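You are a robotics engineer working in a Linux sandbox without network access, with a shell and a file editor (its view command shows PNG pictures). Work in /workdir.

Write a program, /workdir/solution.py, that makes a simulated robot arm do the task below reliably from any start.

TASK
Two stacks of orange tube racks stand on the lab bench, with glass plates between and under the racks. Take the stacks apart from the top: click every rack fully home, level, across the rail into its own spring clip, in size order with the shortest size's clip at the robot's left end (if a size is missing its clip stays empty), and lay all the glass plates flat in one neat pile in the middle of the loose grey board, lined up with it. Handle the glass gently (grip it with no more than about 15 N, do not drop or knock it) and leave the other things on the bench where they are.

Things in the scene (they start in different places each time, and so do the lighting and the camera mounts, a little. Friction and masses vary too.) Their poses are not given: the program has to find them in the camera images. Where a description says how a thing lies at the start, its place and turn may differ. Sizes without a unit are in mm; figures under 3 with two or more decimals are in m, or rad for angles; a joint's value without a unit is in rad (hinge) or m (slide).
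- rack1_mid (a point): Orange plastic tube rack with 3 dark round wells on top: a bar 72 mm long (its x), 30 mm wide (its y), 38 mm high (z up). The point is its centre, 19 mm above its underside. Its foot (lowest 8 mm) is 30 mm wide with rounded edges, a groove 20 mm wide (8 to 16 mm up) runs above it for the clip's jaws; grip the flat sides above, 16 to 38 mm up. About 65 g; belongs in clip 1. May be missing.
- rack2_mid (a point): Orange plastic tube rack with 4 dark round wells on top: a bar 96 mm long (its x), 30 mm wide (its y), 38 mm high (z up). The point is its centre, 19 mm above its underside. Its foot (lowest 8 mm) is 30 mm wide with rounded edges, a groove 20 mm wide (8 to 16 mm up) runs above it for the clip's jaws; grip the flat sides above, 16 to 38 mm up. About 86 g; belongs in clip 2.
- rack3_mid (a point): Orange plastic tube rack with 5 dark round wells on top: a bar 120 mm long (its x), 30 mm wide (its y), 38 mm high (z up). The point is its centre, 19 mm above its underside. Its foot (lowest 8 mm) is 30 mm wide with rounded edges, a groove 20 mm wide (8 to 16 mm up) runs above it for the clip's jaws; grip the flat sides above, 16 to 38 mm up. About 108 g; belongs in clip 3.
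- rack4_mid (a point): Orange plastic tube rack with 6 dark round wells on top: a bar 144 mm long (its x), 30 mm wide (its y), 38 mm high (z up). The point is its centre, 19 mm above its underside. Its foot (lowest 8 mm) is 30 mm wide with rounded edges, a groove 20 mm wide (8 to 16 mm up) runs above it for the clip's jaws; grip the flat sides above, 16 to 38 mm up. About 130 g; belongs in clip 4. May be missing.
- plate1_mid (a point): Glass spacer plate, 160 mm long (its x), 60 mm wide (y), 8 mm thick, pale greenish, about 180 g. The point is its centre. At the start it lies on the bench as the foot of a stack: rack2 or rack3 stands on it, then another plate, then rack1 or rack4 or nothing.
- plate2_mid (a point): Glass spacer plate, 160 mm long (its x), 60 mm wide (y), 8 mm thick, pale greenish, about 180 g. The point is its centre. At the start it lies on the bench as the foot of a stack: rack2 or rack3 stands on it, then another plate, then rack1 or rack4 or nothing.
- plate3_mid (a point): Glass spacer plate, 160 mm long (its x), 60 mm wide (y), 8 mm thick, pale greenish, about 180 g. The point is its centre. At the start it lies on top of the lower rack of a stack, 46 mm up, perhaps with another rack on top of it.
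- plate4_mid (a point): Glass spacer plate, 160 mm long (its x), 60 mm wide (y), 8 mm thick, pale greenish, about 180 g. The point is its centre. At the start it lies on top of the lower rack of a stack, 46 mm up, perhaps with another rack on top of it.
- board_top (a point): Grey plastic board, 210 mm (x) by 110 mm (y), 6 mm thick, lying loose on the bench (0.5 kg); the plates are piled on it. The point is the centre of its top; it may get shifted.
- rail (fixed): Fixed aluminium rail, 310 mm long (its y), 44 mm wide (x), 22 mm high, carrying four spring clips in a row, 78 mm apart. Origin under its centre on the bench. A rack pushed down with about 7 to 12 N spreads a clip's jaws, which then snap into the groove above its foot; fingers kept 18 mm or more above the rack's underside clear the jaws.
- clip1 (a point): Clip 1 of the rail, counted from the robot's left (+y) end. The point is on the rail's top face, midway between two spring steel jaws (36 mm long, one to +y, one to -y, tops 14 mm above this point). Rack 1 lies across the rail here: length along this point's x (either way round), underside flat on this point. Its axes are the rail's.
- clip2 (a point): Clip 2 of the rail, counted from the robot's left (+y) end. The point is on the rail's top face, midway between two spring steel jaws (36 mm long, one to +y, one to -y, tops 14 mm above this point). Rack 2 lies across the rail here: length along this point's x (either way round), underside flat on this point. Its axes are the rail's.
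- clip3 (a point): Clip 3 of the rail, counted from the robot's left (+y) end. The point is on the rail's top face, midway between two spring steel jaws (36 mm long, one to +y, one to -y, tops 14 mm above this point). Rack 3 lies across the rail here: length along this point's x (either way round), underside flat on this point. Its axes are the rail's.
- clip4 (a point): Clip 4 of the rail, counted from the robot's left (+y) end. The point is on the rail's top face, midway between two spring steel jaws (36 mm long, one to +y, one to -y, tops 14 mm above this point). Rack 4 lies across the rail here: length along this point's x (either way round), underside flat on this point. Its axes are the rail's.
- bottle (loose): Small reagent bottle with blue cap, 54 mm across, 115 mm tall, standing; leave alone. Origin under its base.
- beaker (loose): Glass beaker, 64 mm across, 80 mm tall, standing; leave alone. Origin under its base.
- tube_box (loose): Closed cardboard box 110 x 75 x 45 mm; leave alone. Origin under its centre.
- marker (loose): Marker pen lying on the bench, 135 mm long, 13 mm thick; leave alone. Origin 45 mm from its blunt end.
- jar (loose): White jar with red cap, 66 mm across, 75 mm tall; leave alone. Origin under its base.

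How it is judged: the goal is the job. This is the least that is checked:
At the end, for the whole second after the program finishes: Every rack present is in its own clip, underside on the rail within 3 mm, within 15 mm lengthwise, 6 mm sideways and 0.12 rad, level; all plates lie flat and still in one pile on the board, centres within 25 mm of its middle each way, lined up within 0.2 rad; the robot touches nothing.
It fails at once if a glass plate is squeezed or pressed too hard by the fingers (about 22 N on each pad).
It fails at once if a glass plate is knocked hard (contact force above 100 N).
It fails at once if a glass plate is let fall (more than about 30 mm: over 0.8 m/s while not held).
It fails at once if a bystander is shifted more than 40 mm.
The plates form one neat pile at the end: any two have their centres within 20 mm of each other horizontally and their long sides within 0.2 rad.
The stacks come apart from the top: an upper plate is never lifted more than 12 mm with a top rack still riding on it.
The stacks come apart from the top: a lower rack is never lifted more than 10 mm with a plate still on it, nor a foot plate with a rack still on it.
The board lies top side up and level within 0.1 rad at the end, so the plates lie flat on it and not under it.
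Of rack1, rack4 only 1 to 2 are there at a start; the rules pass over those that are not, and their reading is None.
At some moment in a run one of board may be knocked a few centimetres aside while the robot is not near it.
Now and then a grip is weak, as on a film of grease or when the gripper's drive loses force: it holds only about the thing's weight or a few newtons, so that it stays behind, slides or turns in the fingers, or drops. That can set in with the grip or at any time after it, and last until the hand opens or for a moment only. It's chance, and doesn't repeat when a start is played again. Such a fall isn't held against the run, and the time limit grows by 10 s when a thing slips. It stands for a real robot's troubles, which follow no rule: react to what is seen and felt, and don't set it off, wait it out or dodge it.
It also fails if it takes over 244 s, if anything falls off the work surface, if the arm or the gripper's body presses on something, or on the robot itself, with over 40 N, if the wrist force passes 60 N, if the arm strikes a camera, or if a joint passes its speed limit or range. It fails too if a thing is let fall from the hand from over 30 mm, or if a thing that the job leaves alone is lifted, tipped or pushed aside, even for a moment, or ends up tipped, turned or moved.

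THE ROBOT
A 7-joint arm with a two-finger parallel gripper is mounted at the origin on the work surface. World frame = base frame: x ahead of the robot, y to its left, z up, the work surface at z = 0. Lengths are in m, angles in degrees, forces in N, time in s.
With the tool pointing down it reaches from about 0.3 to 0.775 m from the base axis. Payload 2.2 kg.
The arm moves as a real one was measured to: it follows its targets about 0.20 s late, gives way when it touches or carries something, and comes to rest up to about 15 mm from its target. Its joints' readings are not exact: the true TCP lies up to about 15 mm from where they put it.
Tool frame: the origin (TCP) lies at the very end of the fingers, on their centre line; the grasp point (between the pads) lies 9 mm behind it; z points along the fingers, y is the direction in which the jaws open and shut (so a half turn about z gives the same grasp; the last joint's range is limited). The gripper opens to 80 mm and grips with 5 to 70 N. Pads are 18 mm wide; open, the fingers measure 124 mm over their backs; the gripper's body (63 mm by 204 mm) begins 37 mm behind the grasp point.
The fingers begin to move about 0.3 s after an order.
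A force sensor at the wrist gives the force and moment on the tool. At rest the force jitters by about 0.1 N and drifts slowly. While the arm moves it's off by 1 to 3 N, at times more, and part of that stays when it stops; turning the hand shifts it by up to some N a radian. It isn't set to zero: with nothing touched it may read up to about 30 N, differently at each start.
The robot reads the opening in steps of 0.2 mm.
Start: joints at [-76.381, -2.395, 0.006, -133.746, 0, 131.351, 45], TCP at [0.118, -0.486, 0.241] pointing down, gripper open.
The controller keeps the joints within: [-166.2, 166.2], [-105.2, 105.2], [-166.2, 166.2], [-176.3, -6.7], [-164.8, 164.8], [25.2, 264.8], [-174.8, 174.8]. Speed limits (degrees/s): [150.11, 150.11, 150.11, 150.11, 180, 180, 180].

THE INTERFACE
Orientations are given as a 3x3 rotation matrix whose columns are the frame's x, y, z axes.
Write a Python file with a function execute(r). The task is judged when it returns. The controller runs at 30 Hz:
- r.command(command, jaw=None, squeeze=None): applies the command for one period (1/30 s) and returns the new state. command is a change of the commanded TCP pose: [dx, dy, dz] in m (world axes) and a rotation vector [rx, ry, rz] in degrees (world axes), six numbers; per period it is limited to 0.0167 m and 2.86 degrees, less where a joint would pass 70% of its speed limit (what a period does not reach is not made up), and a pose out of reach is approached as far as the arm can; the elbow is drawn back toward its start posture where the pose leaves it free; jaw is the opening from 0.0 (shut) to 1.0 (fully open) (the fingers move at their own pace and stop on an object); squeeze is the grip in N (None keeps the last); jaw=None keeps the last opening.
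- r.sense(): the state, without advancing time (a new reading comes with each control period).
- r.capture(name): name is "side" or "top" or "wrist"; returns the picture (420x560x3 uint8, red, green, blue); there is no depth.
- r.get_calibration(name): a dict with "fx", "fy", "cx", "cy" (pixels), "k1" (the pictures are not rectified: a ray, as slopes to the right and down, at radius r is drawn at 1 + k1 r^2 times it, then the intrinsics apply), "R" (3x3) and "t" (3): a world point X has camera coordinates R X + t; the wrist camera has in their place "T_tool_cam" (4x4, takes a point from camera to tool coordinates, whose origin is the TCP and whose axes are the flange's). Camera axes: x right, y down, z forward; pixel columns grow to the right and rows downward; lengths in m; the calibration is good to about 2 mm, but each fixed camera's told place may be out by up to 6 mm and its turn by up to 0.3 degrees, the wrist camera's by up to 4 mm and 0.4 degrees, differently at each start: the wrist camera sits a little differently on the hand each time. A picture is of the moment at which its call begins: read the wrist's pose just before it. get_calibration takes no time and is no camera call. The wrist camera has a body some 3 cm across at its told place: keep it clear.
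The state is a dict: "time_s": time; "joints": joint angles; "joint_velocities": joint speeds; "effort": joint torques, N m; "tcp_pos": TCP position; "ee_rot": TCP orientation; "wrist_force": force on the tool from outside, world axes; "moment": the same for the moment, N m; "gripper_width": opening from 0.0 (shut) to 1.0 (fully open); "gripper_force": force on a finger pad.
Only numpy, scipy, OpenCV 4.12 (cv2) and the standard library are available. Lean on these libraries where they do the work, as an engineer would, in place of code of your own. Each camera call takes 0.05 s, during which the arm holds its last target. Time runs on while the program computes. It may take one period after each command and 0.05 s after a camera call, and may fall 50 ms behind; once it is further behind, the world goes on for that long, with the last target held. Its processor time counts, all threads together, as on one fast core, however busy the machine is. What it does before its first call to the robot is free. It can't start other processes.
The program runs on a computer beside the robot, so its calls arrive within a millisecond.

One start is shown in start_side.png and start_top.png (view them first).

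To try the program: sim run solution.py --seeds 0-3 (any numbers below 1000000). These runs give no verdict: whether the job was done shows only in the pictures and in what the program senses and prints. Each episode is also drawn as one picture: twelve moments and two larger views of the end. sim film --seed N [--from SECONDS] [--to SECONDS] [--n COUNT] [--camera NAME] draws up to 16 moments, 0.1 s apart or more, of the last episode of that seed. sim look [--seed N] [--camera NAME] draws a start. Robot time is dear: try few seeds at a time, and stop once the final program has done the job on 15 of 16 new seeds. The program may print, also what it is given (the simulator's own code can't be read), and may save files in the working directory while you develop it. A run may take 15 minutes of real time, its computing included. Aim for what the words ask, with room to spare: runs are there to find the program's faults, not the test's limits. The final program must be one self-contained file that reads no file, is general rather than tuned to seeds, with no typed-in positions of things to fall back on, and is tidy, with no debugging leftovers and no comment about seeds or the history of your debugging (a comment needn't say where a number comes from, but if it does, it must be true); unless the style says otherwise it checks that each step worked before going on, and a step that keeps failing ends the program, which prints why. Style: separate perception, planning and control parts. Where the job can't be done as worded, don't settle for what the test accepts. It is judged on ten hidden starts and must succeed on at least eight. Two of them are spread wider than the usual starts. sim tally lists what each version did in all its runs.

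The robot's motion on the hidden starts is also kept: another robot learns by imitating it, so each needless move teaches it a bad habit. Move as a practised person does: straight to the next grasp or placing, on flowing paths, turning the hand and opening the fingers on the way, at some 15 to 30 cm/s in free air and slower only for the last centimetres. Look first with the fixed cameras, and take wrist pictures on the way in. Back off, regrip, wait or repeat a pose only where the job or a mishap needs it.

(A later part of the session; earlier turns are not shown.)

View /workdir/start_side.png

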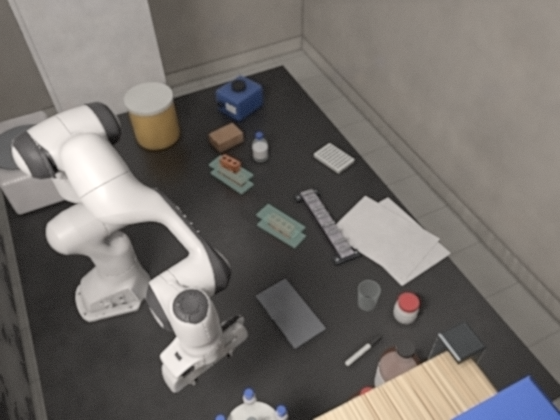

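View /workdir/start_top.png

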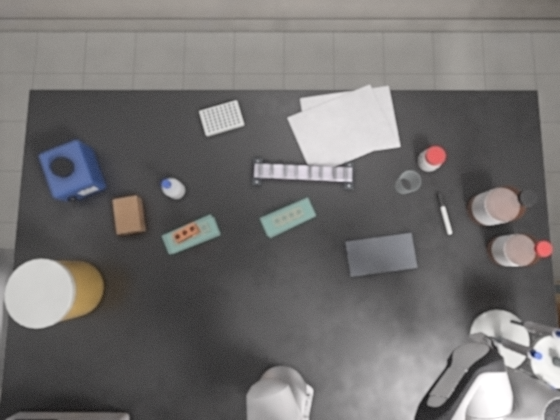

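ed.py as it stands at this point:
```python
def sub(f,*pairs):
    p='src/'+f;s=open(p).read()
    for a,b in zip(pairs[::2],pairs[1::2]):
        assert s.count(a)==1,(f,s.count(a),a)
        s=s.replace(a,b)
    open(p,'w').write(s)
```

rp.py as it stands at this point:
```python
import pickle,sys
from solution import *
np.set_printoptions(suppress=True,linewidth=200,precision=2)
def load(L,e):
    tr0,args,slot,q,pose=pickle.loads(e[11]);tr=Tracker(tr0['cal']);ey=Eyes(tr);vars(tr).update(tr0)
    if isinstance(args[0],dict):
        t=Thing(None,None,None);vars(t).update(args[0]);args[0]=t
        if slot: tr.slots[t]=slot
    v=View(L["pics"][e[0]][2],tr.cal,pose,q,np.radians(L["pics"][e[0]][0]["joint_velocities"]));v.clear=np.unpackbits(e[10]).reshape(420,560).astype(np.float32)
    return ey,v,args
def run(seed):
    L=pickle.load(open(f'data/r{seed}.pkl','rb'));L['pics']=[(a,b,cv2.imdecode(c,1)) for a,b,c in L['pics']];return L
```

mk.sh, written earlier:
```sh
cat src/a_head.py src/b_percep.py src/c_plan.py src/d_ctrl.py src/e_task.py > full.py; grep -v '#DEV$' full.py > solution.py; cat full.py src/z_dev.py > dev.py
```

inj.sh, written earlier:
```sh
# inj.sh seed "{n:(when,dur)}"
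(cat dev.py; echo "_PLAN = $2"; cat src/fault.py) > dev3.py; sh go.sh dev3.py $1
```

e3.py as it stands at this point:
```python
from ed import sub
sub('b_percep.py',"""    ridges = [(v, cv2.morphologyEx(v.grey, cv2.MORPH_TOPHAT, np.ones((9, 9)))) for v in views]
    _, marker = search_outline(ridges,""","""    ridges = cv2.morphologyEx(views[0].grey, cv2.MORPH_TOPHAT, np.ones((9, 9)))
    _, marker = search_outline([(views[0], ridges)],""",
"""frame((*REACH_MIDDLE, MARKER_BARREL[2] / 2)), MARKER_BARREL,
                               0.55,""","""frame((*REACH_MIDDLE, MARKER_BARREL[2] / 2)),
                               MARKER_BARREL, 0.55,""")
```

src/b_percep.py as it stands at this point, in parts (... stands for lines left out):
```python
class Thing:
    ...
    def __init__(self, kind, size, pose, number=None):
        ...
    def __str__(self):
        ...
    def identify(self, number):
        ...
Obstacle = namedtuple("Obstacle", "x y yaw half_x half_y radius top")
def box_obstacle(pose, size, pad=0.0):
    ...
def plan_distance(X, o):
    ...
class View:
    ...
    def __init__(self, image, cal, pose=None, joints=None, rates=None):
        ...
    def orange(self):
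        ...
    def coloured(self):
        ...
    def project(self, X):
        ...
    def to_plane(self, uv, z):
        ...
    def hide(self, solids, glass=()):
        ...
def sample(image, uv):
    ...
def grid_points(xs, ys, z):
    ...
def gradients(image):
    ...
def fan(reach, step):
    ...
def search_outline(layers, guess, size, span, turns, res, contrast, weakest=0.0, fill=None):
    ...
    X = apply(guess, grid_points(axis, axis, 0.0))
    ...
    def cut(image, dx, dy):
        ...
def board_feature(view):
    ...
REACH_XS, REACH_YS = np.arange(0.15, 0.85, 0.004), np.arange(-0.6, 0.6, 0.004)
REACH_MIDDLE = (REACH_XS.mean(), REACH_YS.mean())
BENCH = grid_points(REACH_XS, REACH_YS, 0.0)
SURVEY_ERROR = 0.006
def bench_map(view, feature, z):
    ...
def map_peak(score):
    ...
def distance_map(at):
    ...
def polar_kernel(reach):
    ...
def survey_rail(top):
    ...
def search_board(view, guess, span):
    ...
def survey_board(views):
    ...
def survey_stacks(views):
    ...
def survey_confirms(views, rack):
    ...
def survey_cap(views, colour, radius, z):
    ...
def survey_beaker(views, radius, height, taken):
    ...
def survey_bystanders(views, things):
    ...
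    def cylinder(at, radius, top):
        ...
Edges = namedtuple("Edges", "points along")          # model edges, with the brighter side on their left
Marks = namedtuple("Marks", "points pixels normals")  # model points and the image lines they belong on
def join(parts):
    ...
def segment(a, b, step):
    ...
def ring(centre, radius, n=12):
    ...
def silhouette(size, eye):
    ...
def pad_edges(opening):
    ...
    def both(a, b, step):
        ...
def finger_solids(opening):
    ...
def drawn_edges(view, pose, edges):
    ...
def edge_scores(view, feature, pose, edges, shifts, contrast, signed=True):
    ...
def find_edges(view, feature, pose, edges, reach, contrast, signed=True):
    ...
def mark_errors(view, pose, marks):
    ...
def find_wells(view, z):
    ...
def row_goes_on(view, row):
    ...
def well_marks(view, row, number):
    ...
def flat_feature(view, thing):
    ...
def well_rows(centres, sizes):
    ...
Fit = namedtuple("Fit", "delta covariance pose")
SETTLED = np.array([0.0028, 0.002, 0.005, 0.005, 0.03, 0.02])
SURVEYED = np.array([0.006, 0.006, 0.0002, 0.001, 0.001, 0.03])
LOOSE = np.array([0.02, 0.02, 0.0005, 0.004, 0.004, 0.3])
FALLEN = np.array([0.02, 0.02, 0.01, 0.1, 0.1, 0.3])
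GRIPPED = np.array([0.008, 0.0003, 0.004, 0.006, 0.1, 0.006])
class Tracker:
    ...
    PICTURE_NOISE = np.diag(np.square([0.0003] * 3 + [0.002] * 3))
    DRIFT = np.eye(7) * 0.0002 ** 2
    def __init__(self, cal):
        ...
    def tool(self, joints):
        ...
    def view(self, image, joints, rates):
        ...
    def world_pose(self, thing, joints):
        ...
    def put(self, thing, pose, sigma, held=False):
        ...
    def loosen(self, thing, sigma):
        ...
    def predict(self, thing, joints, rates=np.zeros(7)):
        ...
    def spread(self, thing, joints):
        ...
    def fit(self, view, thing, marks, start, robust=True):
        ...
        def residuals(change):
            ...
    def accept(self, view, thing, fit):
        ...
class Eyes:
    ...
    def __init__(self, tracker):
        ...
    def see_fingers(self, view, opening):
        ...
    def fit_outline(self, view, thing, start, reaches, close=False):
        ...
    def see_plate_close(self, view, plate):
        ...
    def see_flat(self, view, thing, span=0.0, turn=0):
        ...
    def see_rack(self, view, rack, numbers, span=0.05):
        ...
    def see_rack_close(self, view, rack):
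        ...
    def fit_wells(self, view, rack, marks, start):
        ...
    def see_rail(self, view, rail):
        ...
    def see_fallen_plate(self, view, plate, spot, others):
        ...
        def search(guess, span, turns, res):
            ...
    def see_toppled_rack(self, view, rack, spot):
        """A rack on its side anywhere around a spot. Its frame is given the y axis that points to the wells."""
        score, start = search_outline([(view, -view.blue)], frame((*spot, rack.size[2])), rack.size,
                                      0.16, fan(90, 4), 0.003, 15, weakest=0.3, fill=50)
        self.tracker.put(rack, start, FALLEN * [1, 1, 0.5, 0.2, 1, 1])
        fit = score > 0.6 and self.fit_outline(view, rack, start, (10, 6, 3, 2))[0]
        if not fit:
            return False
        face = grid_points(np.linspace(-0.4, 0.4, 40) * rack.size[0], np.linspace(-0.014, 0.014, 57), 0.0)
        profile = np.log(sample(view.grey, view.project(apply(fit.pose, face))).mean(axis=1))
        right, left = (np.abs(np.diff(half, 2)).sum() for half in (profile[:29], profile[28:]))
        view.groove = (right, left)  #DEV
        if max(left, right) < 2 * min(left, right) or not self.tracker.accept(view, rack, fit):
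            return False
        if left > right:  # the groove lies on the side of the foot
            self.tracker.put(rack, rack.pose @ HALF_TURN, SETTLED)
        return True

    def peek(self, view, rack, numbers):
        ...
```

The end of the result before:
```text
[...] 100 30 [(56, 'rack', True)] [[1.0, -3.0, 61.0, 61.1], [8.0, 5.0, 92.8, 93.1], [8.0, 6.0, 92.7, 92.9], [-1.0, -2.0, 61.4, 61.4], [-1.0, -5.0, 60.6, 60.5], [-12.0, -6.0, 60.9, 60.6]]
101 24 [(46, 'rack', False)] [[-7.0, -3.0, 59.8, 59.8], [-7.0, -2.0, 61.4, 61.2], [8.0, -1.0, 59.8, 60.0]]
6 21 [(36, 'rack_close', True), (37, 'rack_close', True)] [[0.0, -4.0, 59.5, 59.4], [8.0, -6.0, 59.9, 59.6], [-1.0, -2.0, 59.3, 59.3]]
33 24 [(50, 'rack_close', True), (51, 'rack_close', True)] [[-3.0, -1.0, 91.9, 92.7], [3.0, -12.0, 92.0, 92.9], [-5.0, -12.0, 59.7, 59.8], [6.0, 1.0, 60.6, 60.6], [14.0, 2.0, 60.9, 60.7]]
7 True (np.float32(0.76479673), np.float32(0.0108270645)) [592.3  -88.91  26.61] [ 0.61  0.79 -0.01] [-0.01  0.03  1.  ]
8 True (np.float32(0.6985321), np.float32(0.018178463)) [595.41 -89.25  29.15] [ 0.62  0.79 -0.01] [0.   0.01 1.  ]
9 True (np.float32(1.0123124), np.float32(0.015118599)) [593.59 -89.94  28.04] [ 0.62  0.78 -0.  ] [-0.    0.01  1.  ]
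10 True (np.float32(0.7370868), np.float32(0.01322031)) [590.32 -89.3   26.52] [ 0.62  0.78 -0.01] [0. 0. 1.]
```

```bash
cd /workdir && python3 - <<'E'
from ed import sub
sub('b_percep.py',"FALLEN * [1, 1, 0.5, 0.2, 1, 1]","FALLEN * [1, 1, 0.2, 0.2, 1, 1]","        view.groove = (right, left)  #DEV\n","","max(left, right) < 2 * min(left, right)","max(left, right) < 3 * min(left, right)")
E
sh mk.sh; sh inj.sh 103 "{1:(0.7,0.25),3:(0.8,0.25)}"
```

```text
seed 103: ran (107.48 s, 1.2 s of it while the program computed)
  peaks (forces smoothed over 0.04 s; joint_speed as a share of its limit): {'wrist_N': 12.55, 'joint_speed': 0.71}
  printed:
    INJECT rack 4 5.2 [ 0.484 -0.169  0.111]
    5.9 s: rack 4 slipped out of the fingers
    8.1 s: rack 4 lies on its side
    19.6 s: no firm grip on upended rack (23 mm, 0 N)
    21.8 s: rack 4 lies on its side
    found rack 4 [ 0.302 -0.261  0.037] 0.02
        True 0.009 [0. 0.] (1, 0) 8 1
    rack 4 47.1 True [ 1.   0.3 -1.   0.3 -2.1  0.7] [ 0.9  0.3 -0.5  0.3 -0.5  0.1]
    50.8 s: the board has been knocked 67 mm aside
    INJECT plate 51.6 [ 0.46  -0.133  0.077]
    52.3 s: plate slipped out of the fingers
    found plate [ 0.487 -0.027  0.008] 0.03
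    57.7 s: plate slipped out of the fingers
        True 0.000 [0. 0.] (1, 1) 8 0
    plate 63.9 True [ 0.7  0.2  1.   0.2 -3.3  0.5] [0.7 0.4 0.4 0.2 2.2 0.5]
        True 0.008 [0. 0.] (1, 1) 8 1
    rack 1 70.7 True [-0.7 -0.5 -0.  -4.1  1.6  1.3] [ 0.1 -0.3 -0.  -4.1  7.7  1.5]
        True 0.002 [0. 0.] (1, 1) 8 1
    plate 76.8 True [ 0.3 -0.6 -0.4 -2.2  0.2  0.2] [ 0.1 -0.5 -0.5 -2.2  1.4  1.2]
        True 0.010 [0. 0.] (1, 1) 8 1
    rack 2 83.5 True [ 0.9 -0.7  1.5 -0.4 -1.9  1.9] [ 2.  -0.6  0.9 -0.5 21.4 -1.2]
        True 0.002 [0. 0.] (1, 0) 8 1
    rack 3 91.0 True [-0.8  0.5  0.7 -2.6 -0.6  0.9] [-1.4  0.9  1.6 -2.6 23.3 -1.8]
        True 0.002 [0. 0.] (1, 1) 8 1
    plate 98.2 True [ 0.3  0.2  0.5  1.  -1.6  1. ] [-0.4  0.2  0.5  1.   0.4  0.9]
        True 0.002 [0. 0.] (1, 1) 8 1
    plate 104.4 True [-0.1 -0.8 -0.2 -1.7 -0.7  0.6] [-0.4 -0.7 -0.3 -1.9  0.   0.7]
    pile [-0.6 -0.9 31.6 -1.6 -0.8  0.2]
    Done after 105 s.
seed 103 drawn, picture: /workdir/pics/film_113_103.png
```

```bash
cd /workdir && sim film --seed 103 --from 10 --to 21 --n 16 --camera side; sim film --seed 103 --from 23 --to 40 --n 16 --camera wrist;  sim tally | tail -2; python3 an.py 103 p 7 42; python3 - <<'E'
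from rp import *
L=run(103)
for s in L['steps'][::8]:
    if 9<s[0]<38: print(round(s[0],1),(hand_coordinates(s[2],1)*[1e3,1e3,1e3,57.3,57.3,57.3]).round(),(s[1]*[1e3,1e3,1e3,57.3,57.3,57.3]).round(),np.round(s[3]['joints']),round(s[3]['gripper_width']*80))
E
```

View /workdir/pics/part_2_103.png

```text
picture: /workdir/pics/part_2_103.png
picture: /workdir/pics/part_3_103.png
version 16, dev3.py: 1 runs, on seeds 103; peak wrist force 13 N, highest fall 68 mm, largest shift of a thing to be left alone 0 mm
The program as it stands hasn't run.
9.1 [570. -78. 131. -23. -26.  -3.] [570. -69. 120. -28. -31.  -3.] [  15.   19.  -25. -136.  -36.  178.   96.] 63
9.4 [553. -65.  99. -30. -31.  -3.] [554. -52.  88. -37. -41.  -4.] [  41.   29.  -50. -138.  -39.  187.  115.] 63
9.7 [552. -55.  70. -32. -34.  -4.] [550. -49.  58. -39. -43.  -4.] [  50.   40.  -54. -139.  -31.  193.  120.] 63
9.9 [551. -56.  59. -34. -35.  -3.] [550. -49.  49. -39. -43.  -4.] [  50.   43.  -53. -139.  -26.  195.  119.] 63
10.2 [553. -53.  55. -34. -36.  -4.] [550. -49.  49. -39. -43.  -4.] [  51.   44.  -53. -139.  -21.  195.  116.] 63
10.5 [550. -51.  42. -34. -36.  -4.] [550. -49.  38. -39. -43.  -4.] [  51.   47.  -51. -139.  -16.  196.  113.] 63
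10.7 [551. -49.  27. -35. -37.  -4.] [550. -49.  25. -39. -43.  -4.] [  51.   50.  -49. -138.  -11.  197.  112.] 63
11.0 [551. -49.  16. -35. -38.  -5.] [550. -49.  15. -39. -43.  -4.] [  51.   53.  -48. -137.   -6.  198.  110.] 63
11.3 [551. -50.  15. -35. -39.  -5.] [550. -49.  14. -39. -43.  -4.] [  51.   53.  -47. -137.   -3.  198.  108.] 62
11.5 [551. -49.  15. -36. -39.  -5.] [550. -49.  14. -39. -43.  -4.] [  52.   54.  -47. -137.    0.  198.  107.] 38
11.8 [551. -49.  15. -36. -40.  -5.] [550. -49.  15. -39. -43.  -4.] [  53.   55.  -47. -137.    3.  198.  106.] 38
12.1 [553. -50.  46. -36. -41.  -5.] [550. -49.  47. -39. -43.  -4.] [  57.   52.  -51. -139.    5.  196.  103.] 38
12.3 [534. -64. 100. -39. -37.  -5.] [535. -61. 100. -40. -38.  -4.] [  61.   39.  -58. -144.    4.  188.   96.] 38
12.6 [ 506. -108.  166.  -43.  -28.   -3.] [490. -98. 153. -44. -22.  -3.] [  69.   20.  -76. -148.   -4.  175.   89.] 38
12.9 [ 473. -107.  177.  -46.  -15.    4.] [ 439. -139.  180.  -48.   -5.   -2.] [  92.    7. -103. -150.    4.  164.   77.] 38
13.1 [ 423. -149.  177.  -51.    2.    7.] [ 389. -180.  180.  -52.   12.   -2.] [  97.    8. -117. -146.   22.  143.   57.] 38
13.4 [ 367. -193.  180.  -54.   19.   10.] [ 338. -221.  180.  -56.   29.   -1.] [  85.    4. -119. -141.   21.  123.   52.] 38
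13.7 [ 321. -234.  169.  -54.   33.   15.] [ 299. -253.  168.  -59.   42.   -0.] [  74.  -12. -119. -134.   10.  112.   55.] 38
13.9 [ 307. -244.  140.  -52.   38.   17.] [ 290. -260.  144.  -60.   45.   -0.] [  72.  -25. -120. -132.   -0.  111.   60.] 38
14.2 [ 307. -248.  135.  -52.   37.   15.] [ 290. -260.  136.  -60.   45.   -0.] [  70.  -28. -117. -131.   -5.  111.   63.] 38
14.5 [ 302. -253.  130.  -52.   37.   14.] [ 290. -260.  131.  -60.   45.   -0.] [  68.  -30. -116. -131.   -9.  111.   65.] 38
14.7 [ 298. -256.  123.  -52.   38.   14.] [ 290. -260.  125.  -60.   45.   -0.] [  68.  -33. -116. -130.  -11.  110.   66.] 38
15.0 [ 295. -257.  122.  -52.   38.   14.] [ 295. -257.  121.  -60.   45.   -0.] [  67.  -35. -116. -130.  -13.  109.   67.] 38
15.3 [ 298. -255.  121.  -52.   38.   13.] [ 295. -257.  121.  -60.   45.   -0.] [  67.  -36. -115. -130.  -15.  109.   69.] 38
15.5 [ 298. -255.  120.  -52.   39.   13.] [ 295. -257.  122.  -60.   45.   -0.] [  67.  -38. -115. -129.  -16.  108.   70.] 60
15.8 [ 299. -255.  139.  -51.   39.   12.] [ 295. -257.  140.  -60.   45.   -0.] [  64.  -37. -111. -129.  -17.  105.   71.] 56
16.1 [ 295. -257.  163.  -44.   40.   12.] [ 295. -257.  163.  -52.   45.   -0.] [  64.  -37. -108. -126.  -18.   98.   68.] 55
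16.3 [ 296. -255.  167.  -28.   40.   10.] [ 294. -257.  166.  -36.   45.   -0.] [  70.  -38. -108. -123.  -26.   91.   61.] 55
16.6 [ 294. -257.  165.  -12.   41.    9.] [ 294. -258.  166.  -18.   45.   -0.] [  76.  -38. -108. -123.  -34.   87.   52.] 55
16.9 [ 294. -255.  164.    5.   43.    8.] [ 293. -258.  166.   -0.   45.   -0.] [  79.  -38. -107. -125.  -43.   84.   44.] 55
17.1 [ 292. -257.  164.   22.   45.    8.] [ 293. -258.  166.   17.   45.   -0.] [  80.  -36. -104. -129.  -51.   84.   34.] 55
17.4 [ 293. -257.  163.   34.   45.    8.] [ 293. -258.  163.   28.   45.   -0.] [  79.  -33. -102. -133.  -56.   87.   27.] 55
17.7 [ 292. -258.  161.   34.   45.    7.] [ 293. -258.  160.   30.   45.   -0.] [  79.  -31. -102. -135.  -57.   89.   26.] 55
17.9 [ 292. -259.  160.   34.   45.    6.] [ 293. -258.  159.   30.   45.   -0.] [  79.  -30. -102. -135.  -57.   91.   26.] 55
18.2 [ 292. -260.  158.   34.   45.    5.] [ 293. -258.  158.   30.   45.   -0.] [  79.  -29. -103. -136.  -57.   92.   26.] 55
18.5 [ 292. -259.  148.   33.   45.    4.] [ 293. -258.  146.   30.   45.   -0.] [  82.  -28. -106. -136.  -57.   94.   27.] 55
18.7 [ 292. -260.  135.   32.   45.    3.] [ 293. -258.  133.   30.   45.   -0.] [  84.  -29. -109. -136.  -58.   96.   29.] 55
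19.0 [ 293. -259.  125.   31.   44.    2.] [ 293. -258.  124.   30.   45.   -0.] [  85.  -30. -111. -136.  -60.   96.   31.] 55
19.3 [ 292. -259.  124.   31.   45.    2.] [ 293. -258.  124.   30.   45.   -0.] [  85.  -30. -111. -137.  -60.   96.   31.] 52
19.5 [ 292. -259.  124.   31.   45.    1.] [ 293. -258.  124.   30.   45.   -0.] [  86.  -30. -111. -137.  -60.   96.   32.] 26
19.8 [ 293. -259.  124.   30.   45.    1.] [ 293. -258.  124.   30.   45.   -0.] [  86.  -30. -111. -137.  -61.   96.   32.] 2
20.1 [ 293. -258.  123.   30.   45.    0.] [ 293. -258.  124.   30.   45.   -0.] [  86.  -30. -111. -137.  -61.   96.   32.] 16
20.3 [ 293. -258.  123.   30.   45.    0.] [ 293. -258.  124.   30.   45.   -0.] [  86.  -30. -111. -137.  -61.   96.   32.] 43
20.6 [ 299. -255.  140.   30.   40.   -2.] [ 296. -257.  139.   30.   40.   -0.] [  76.  -27. -102. -140.  -60.  101.   30.] 69
20.9 [ 301. -256.  160.   32.   26.   -2.] [ 304. -252.  165.   30.   24.   -0.] [  52.  -27.  -83. -145.  -57.  113.   23.] 80
21.1 [ 311. -250.  167.   33.    8.   -4.] [ 314. -247.  170.   30.    7.   -0.] [  37.  -34.  -76. -151.  -57.  127.   16.] 80
21.4 [ 316. -244.  170.   34.    1.   -4.] [ 318. -244.  170.   30.    0.   -0.] [  33.  -36.  -76. -153.  -56.  133.   13.] 80
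21.7 [ 319. -241.  172.   34.    1.   -3.] [ 318. -244.  170.   30.    0.    0.] [  32.  -33.  -74. -153.  -51.  135.   11.] 80
22.0 [ 319. -243.  172.   34.    1.   -3.] [ 318. -243.  170.   30.   -0.   -0.] [  30.  -28.  -71. -153.  -45.  138.    7.] 80
22.3 [ 319. -243.  170.   36.    0.   -2.] [ 318. -244.  170.   33.   -1.    0.] [  27.  -26.  -70. -154.  -41.  140.    1.] 77
22.5 [ 316. -243.  170.   49.   -5.   -2.] [ 317. -243.  170.   45.   -7.    0.] [  26.  -27.  -71. -155.  -37.  142.  -18.] 63
22.8 [ 316. -242.  172.   64.  -12.   -2.] [ 317. -241.  170.   61.  -15.    1.] [  29.  -31.  -76. -153.  -31.  139.  -39.] 63
23.1 [ 316. -240.  171.   80.  -19.   -1.] [ 316. -240.  170.   77.  -22.    1.] [  36.  -35.  -83. -148.  -26.  131.  -59.] 63
23.3 [ 316. -239.  156.   95.  -26.    0.] [ 316. -238.  155.   93.  -30.    1.] [  48.  -37.  -94. -141.  -23.  121.  -75.] 63
23.6 [ 318. -237.  127.  110.  -35.    1.] [ 315. -237.  123.  108.  -38.    2.] [  64.  -41. -107. -132.  -24.  110.  -87.] 63
23.9 [ 317. -234.   91.  122.  -42.    2.] [ 315. -235.   91.  121.  -44.    2.] [  76.  -48. -117. -124.  -28.  101.  -94.] 63
24.1 [ 315. -233.   57.  124.  -45.    2.] [ 315. -235.   61.  124.  -45.    2.] [  81.  -52. -121. -121.  -31.  100.  -95.] 63
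24.4 [ 313. -234.   46.  124.  -46.    1.] [ 315. -235.   49.  124.  -45.    2.] [  81.  -54. -123. -120.  -32.  100.  -95.] 63
24.7 [ 314. -234.   46.  125.  -46.    1.] [ 315. -235.   49.  124.  -45.    2.] [  81.  -54. -122. -120.  -32.  100.  -95.] 63
24.9 [ 315. -236.   40.  125.  -45.    2.] [ 315. -235.   40.  124.  -45.    2.] [  82.  -54. -123. -120.  -33.  101.  -95.] 63
25.2 [ 314. -236.   27.  124.  -45.    2.] [ 315. -235.   26.  124.  -45.    2.] [  83.  -56. -125. -119.  -33.  102.  -95.] 63
25.5 [ 314. -235.   15.  124.  -46.    2.] [ 315. -235.   15.  124.  -45.    2.] [  84.  -57. -126. -118.  -34.  102.  -94.] 63
25.7 [ 314. -234.   14.  124.  -46.    2.] [ 315. -235.   14.  124.  -45.    2.] [  84.  -57. -126. -118.  -34.  102.  -94.] 62
26.0 [ 314. -235.   14.  124.  -46.    2.] [ 315. -235.   14.  124.  -45.    2.] [  84.  -57. -126. -118.  -35.  102.  -94.] 38
26.3 [ 314. -235.   14.  124.  -45.    2.] [ 315. -235.   15.  124.  -45.    2.] [  84.  -57. -126. -118.  -35.  102.  -94.] 37
26.5 [ 317. -236.   44.  123.  -45.    2.] [ 314. -235.   46.  124.  -45.    2.] [  81.  -55. -122. -120.  -33.  101.  -93.] 37
26.8 [ 316. -239.  103.  115.  -39.    2.] [ 313. -237.  100.  116.  -39.    2.] [  70.  -47. -112. -127.  -29.  105.  -88.] 37
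27.1 [ 308. -241.  136.  101.  -29.    3.] [ 310. -240.  134.  102.  -29.    2.] [  56.  -37. -101. -138.  -24.  117.  -80.] 37
27.3 [ 307. -241.  136.   87.  -19.    4.] [ 307. -242.  136.   88.  -19.    1.] [  47.  -27.  -93. -146.  -22.  131.  -69.] 37
27.6 [ 303. -245.  137.   73.   -8.    4.] [ 305. -245.  136.   74.   -8.    1.] [  36.  -17.  -81. -152.  -20.  141.  -55.] 37
27.9 [ 299. -249.  134.   59.    3.    5.] [ 302. -248.  136.   59.    2.    1.] [  24.  -10.  -66. -154.  -23.  145.  -36.] 37
28.1 [ 296. -250.  134.   45.   12.    5.] [ 299. -251.  136.   45.   12.    1.] [  16.   -5.  -55. -153.  -27.  141.  -15.] 37
28.4 [ 295. -255.  136.   31.   22.    4.] [ 296. -254.  136.   31.   23.    0.] [  13.   -0.  -47. -148.  -26.  133.    0.] 37
28.7 [ 294. -259.  137.   16.   30.    4.] [ 293. -257.  136.   17.   33.    0.] [   9.    7.  -42. -140.  -19.  122.   10.] 37
28.9 [ 292. -260.  135.    4.   39.    4.] [ 291. -259.  136.    4.   42.    0.] [   5.   15.  -38. -132.  -12.  111.   15.] 37
29.2 [ 290. -260.  133.    0.   42.    5.] [ 290. -260.  136.    0.   45.    0.] [   2.   18.  -35. -130.  -11.  107.   17.] 37
29.5 [ 290. -259.  133.    0.   43.    4.] [ 290. -260.  136.    0.   45.   -0.] [  -0.   18.  -33. -130.  -12.  107.   18.] 37
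29.7 [ 290. -259.  132.    0.   43.    4.] [ 290. -260.  133.    0.   45.   -0.] [  -3.   18.  -30. -130.  -13.  107.   19.] 37
30.0 [ 289. -259.  127.    0.   44.    3.] [ 289. -259.  127.    0.   45.   -0.] [  -5.   18.  -28. -130.  -14.  107.   20.] 37
30.3 [ 290. -258.  127.    1.   44.    2.] [ 289. -259.  127.    0.   45.   -0.] [  -6.   18.  -26. -129.  -15.  107.   21.] 37
30.5 [ 290. -259.  126.    0.   45.    2.] [ 289. -259.  127.   -0.   45.   -0.] [  -8.   18.  -24. -129.  -16.  107.   22.] 56
30.8 [ 291. -261.  136.   -5.   44.   -0.] [ 289. -259.  137.   -5.   45.   -0.] [ -10.   17.  -23. -128.  -15.  105.   25.] 56
31.1 [ 290. -263.  154.  -22.   42.   -0.] [ 289. -260.  156.  -21.   45.   -0.] [ -14.   16.  -23. -126.   -7.  101.   31.] 55
31.3 [ 290. -264.  157.  -38.   40.    0.] [ 289. -260.  159.  -39.   45.   -0.] [ -19.   15.  -23. -125.    2.  100.   39.] 55
31.6 [ 290. -264.  160.  -55.   39.    1.] [ 290. -261.  159.  -56.   45.   -0.] [ -23.   13.  -23. -127.   10.  101.   47.] 55
31.9 [ 288. -262.  159.  -72.   38.    3.] [ 290. -262.  159.  -74.   45.   -0.] [ -28.   10.  -23. -132.   18.  105.   56.] 55
32.1 [ 288. -262.  161.  -84.   37.    4.] [ 290. -263.  159.  -87.   45.   -0.] [ -31.    6.  -22. -136.   24.  110.   62.] 55
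32.4 [ 290. -261.  161.  -87.   37.    4.] [ 290. -263.  159.  -90.   45.   -0.] [ -34.    6.  -20. -136.   26.  111.   63.] 55
32.7 [ 290. -261.  160.  -87.   37.    4.] [ 290. -263.  159.  -90.   45.   -0.] [ -36.    6.  -18. -136.   26.  111.   64.] 55
32.9 [ 290. -261.  159.  -88.   38.    4.] [ 290. -263.  158.  -90.   45.   -0.] [ -38.    6.  -16. -136.   26.  111.   64.] 55
33.2 [ 289. -261.  149.  -88.   39.    3.] [ 290. -263.  148.  -90.   45.   -0.] [ -40.    8.  -14. -136.   26.  111.   64.] 55
33.5 [ 289. -261.  136.  -89.   39.    2.] [ 290. -263.  135.  -90.   45.   -0.] [ -42.   11.  -12. -135.   26.  111.   64.] 55
33.7 [ 289. -262.  125.  -89.   40.    1.] [ 290. -263.  125.  -90.   45.   -0.] [ -43.   13.  -10. -134.   26.  111.   63.] 55
34.0 [ 291. -263.  123.  -89.   40.    1.] [ 290. -263.  124.  -90.   45.   -0.] [ -45.   13.   -9. -134.   26.  111.   63.] 54
34.3 [ 291. -263.  123.  -89.   41.    1.] [ 290. -263.  124.  -90.   45.   -0.] [ -46.   13.   -7. -133.   26.  111.   64.] 30
34.5 [ 291. -263.  123.  -90.   41.    1.] [ 290. -263.  124.  -90.   45.   -0.] [ -47.   14.   -6. -133.   25.  111.   64.] 29
34.8 [ 289. -258.  125.  -90.   35.   -1.] [ 290. -259.  124.  -90.   38.   -0.] [ -47.   10.   -4. -137.   22.  116.   68.] 29
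35.1 [ 289. -248.  126.  -88.   19.   -3.] [ 290. -249.  125.  -90.   22.   -0.] [ -44.    1.   -0. -148.   13.  133.   77.] 29
35.3 [ 288. -238.  124.  -86.    2.   -5.] [ 290. -238.  125.  -90.    4.   -0.] [ -44.   -5.    4. -157.   -5.  149.   96.] 29
35.6 [ 287. -228.  123.  -84.  -14.   -7.] [ 290. -227.  123.  -90.  -13.   -0.] [ -50.   -7.   13. -162.  -36.  156.  125.] 29
35.9 [ 282. -219.  108.  -81.  -26.  -10.] [ 290. -217.  101.  -90.  -31.   -0.] [ -56.   -5.   22. -162.  -68.  154.  157.] 29
36.1 [ 292. -217.   95.  -79.  -34.  -13.] [ 290. -209.   70.  -90.  -43.   -0.] [ -42.    1.   13. -159.  -79.  145.  172.] 29
36.4 [ 299. -217.   93.  -78.  -35.  -14.] [ 290. -208.   41.  -90.  -45.   -0.] [ -14.    2.  -12. -158.  -79.  144.  173.] 29
36.7 [ 299. -217.   91.  -78.  -35.  -15.] [ 290. -208.   34.  -90.  -45.   -0.] [  13.    3.  -40. -158.  -79.  145.  174.] 29
36.9 [ 292. -209.   80.  -79.  -34.  -14.] [ 290. -208.   28.  -90.  -45.   -0.] [  40.    8.  -66. -159.  -75.  151.  174.] 29
37.2 [ 293. -211.   72.  -79.  -36.  -14.] [ 290. -208.   22.  -90.  -45.   -0.] [  50.   19.  -73. -159.  -70.  160.  174.] 29
37.5 [ 291. -210.   68.  -80.  -37.  -14.] [ 290. -208.   22.  -90.  -45.   -0.] [  52.   24.  -74. -160.  -67.  164.  174.] 29
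37.7 [ 290. -208.   64.  -81.  -37.  -13.] [ 290. -208.   22.  -90.  -45.   -0.] [  53.   27.  -74. -160.  -64.  167.  174.] 29
38.0 [ 289. -208.   60.  -82.  -38.  -13.] [ 290. -208.   22.  -90.  -45.   -0.] [  53.   31.  -74. -160.  -61.  169.  174.] 29
```

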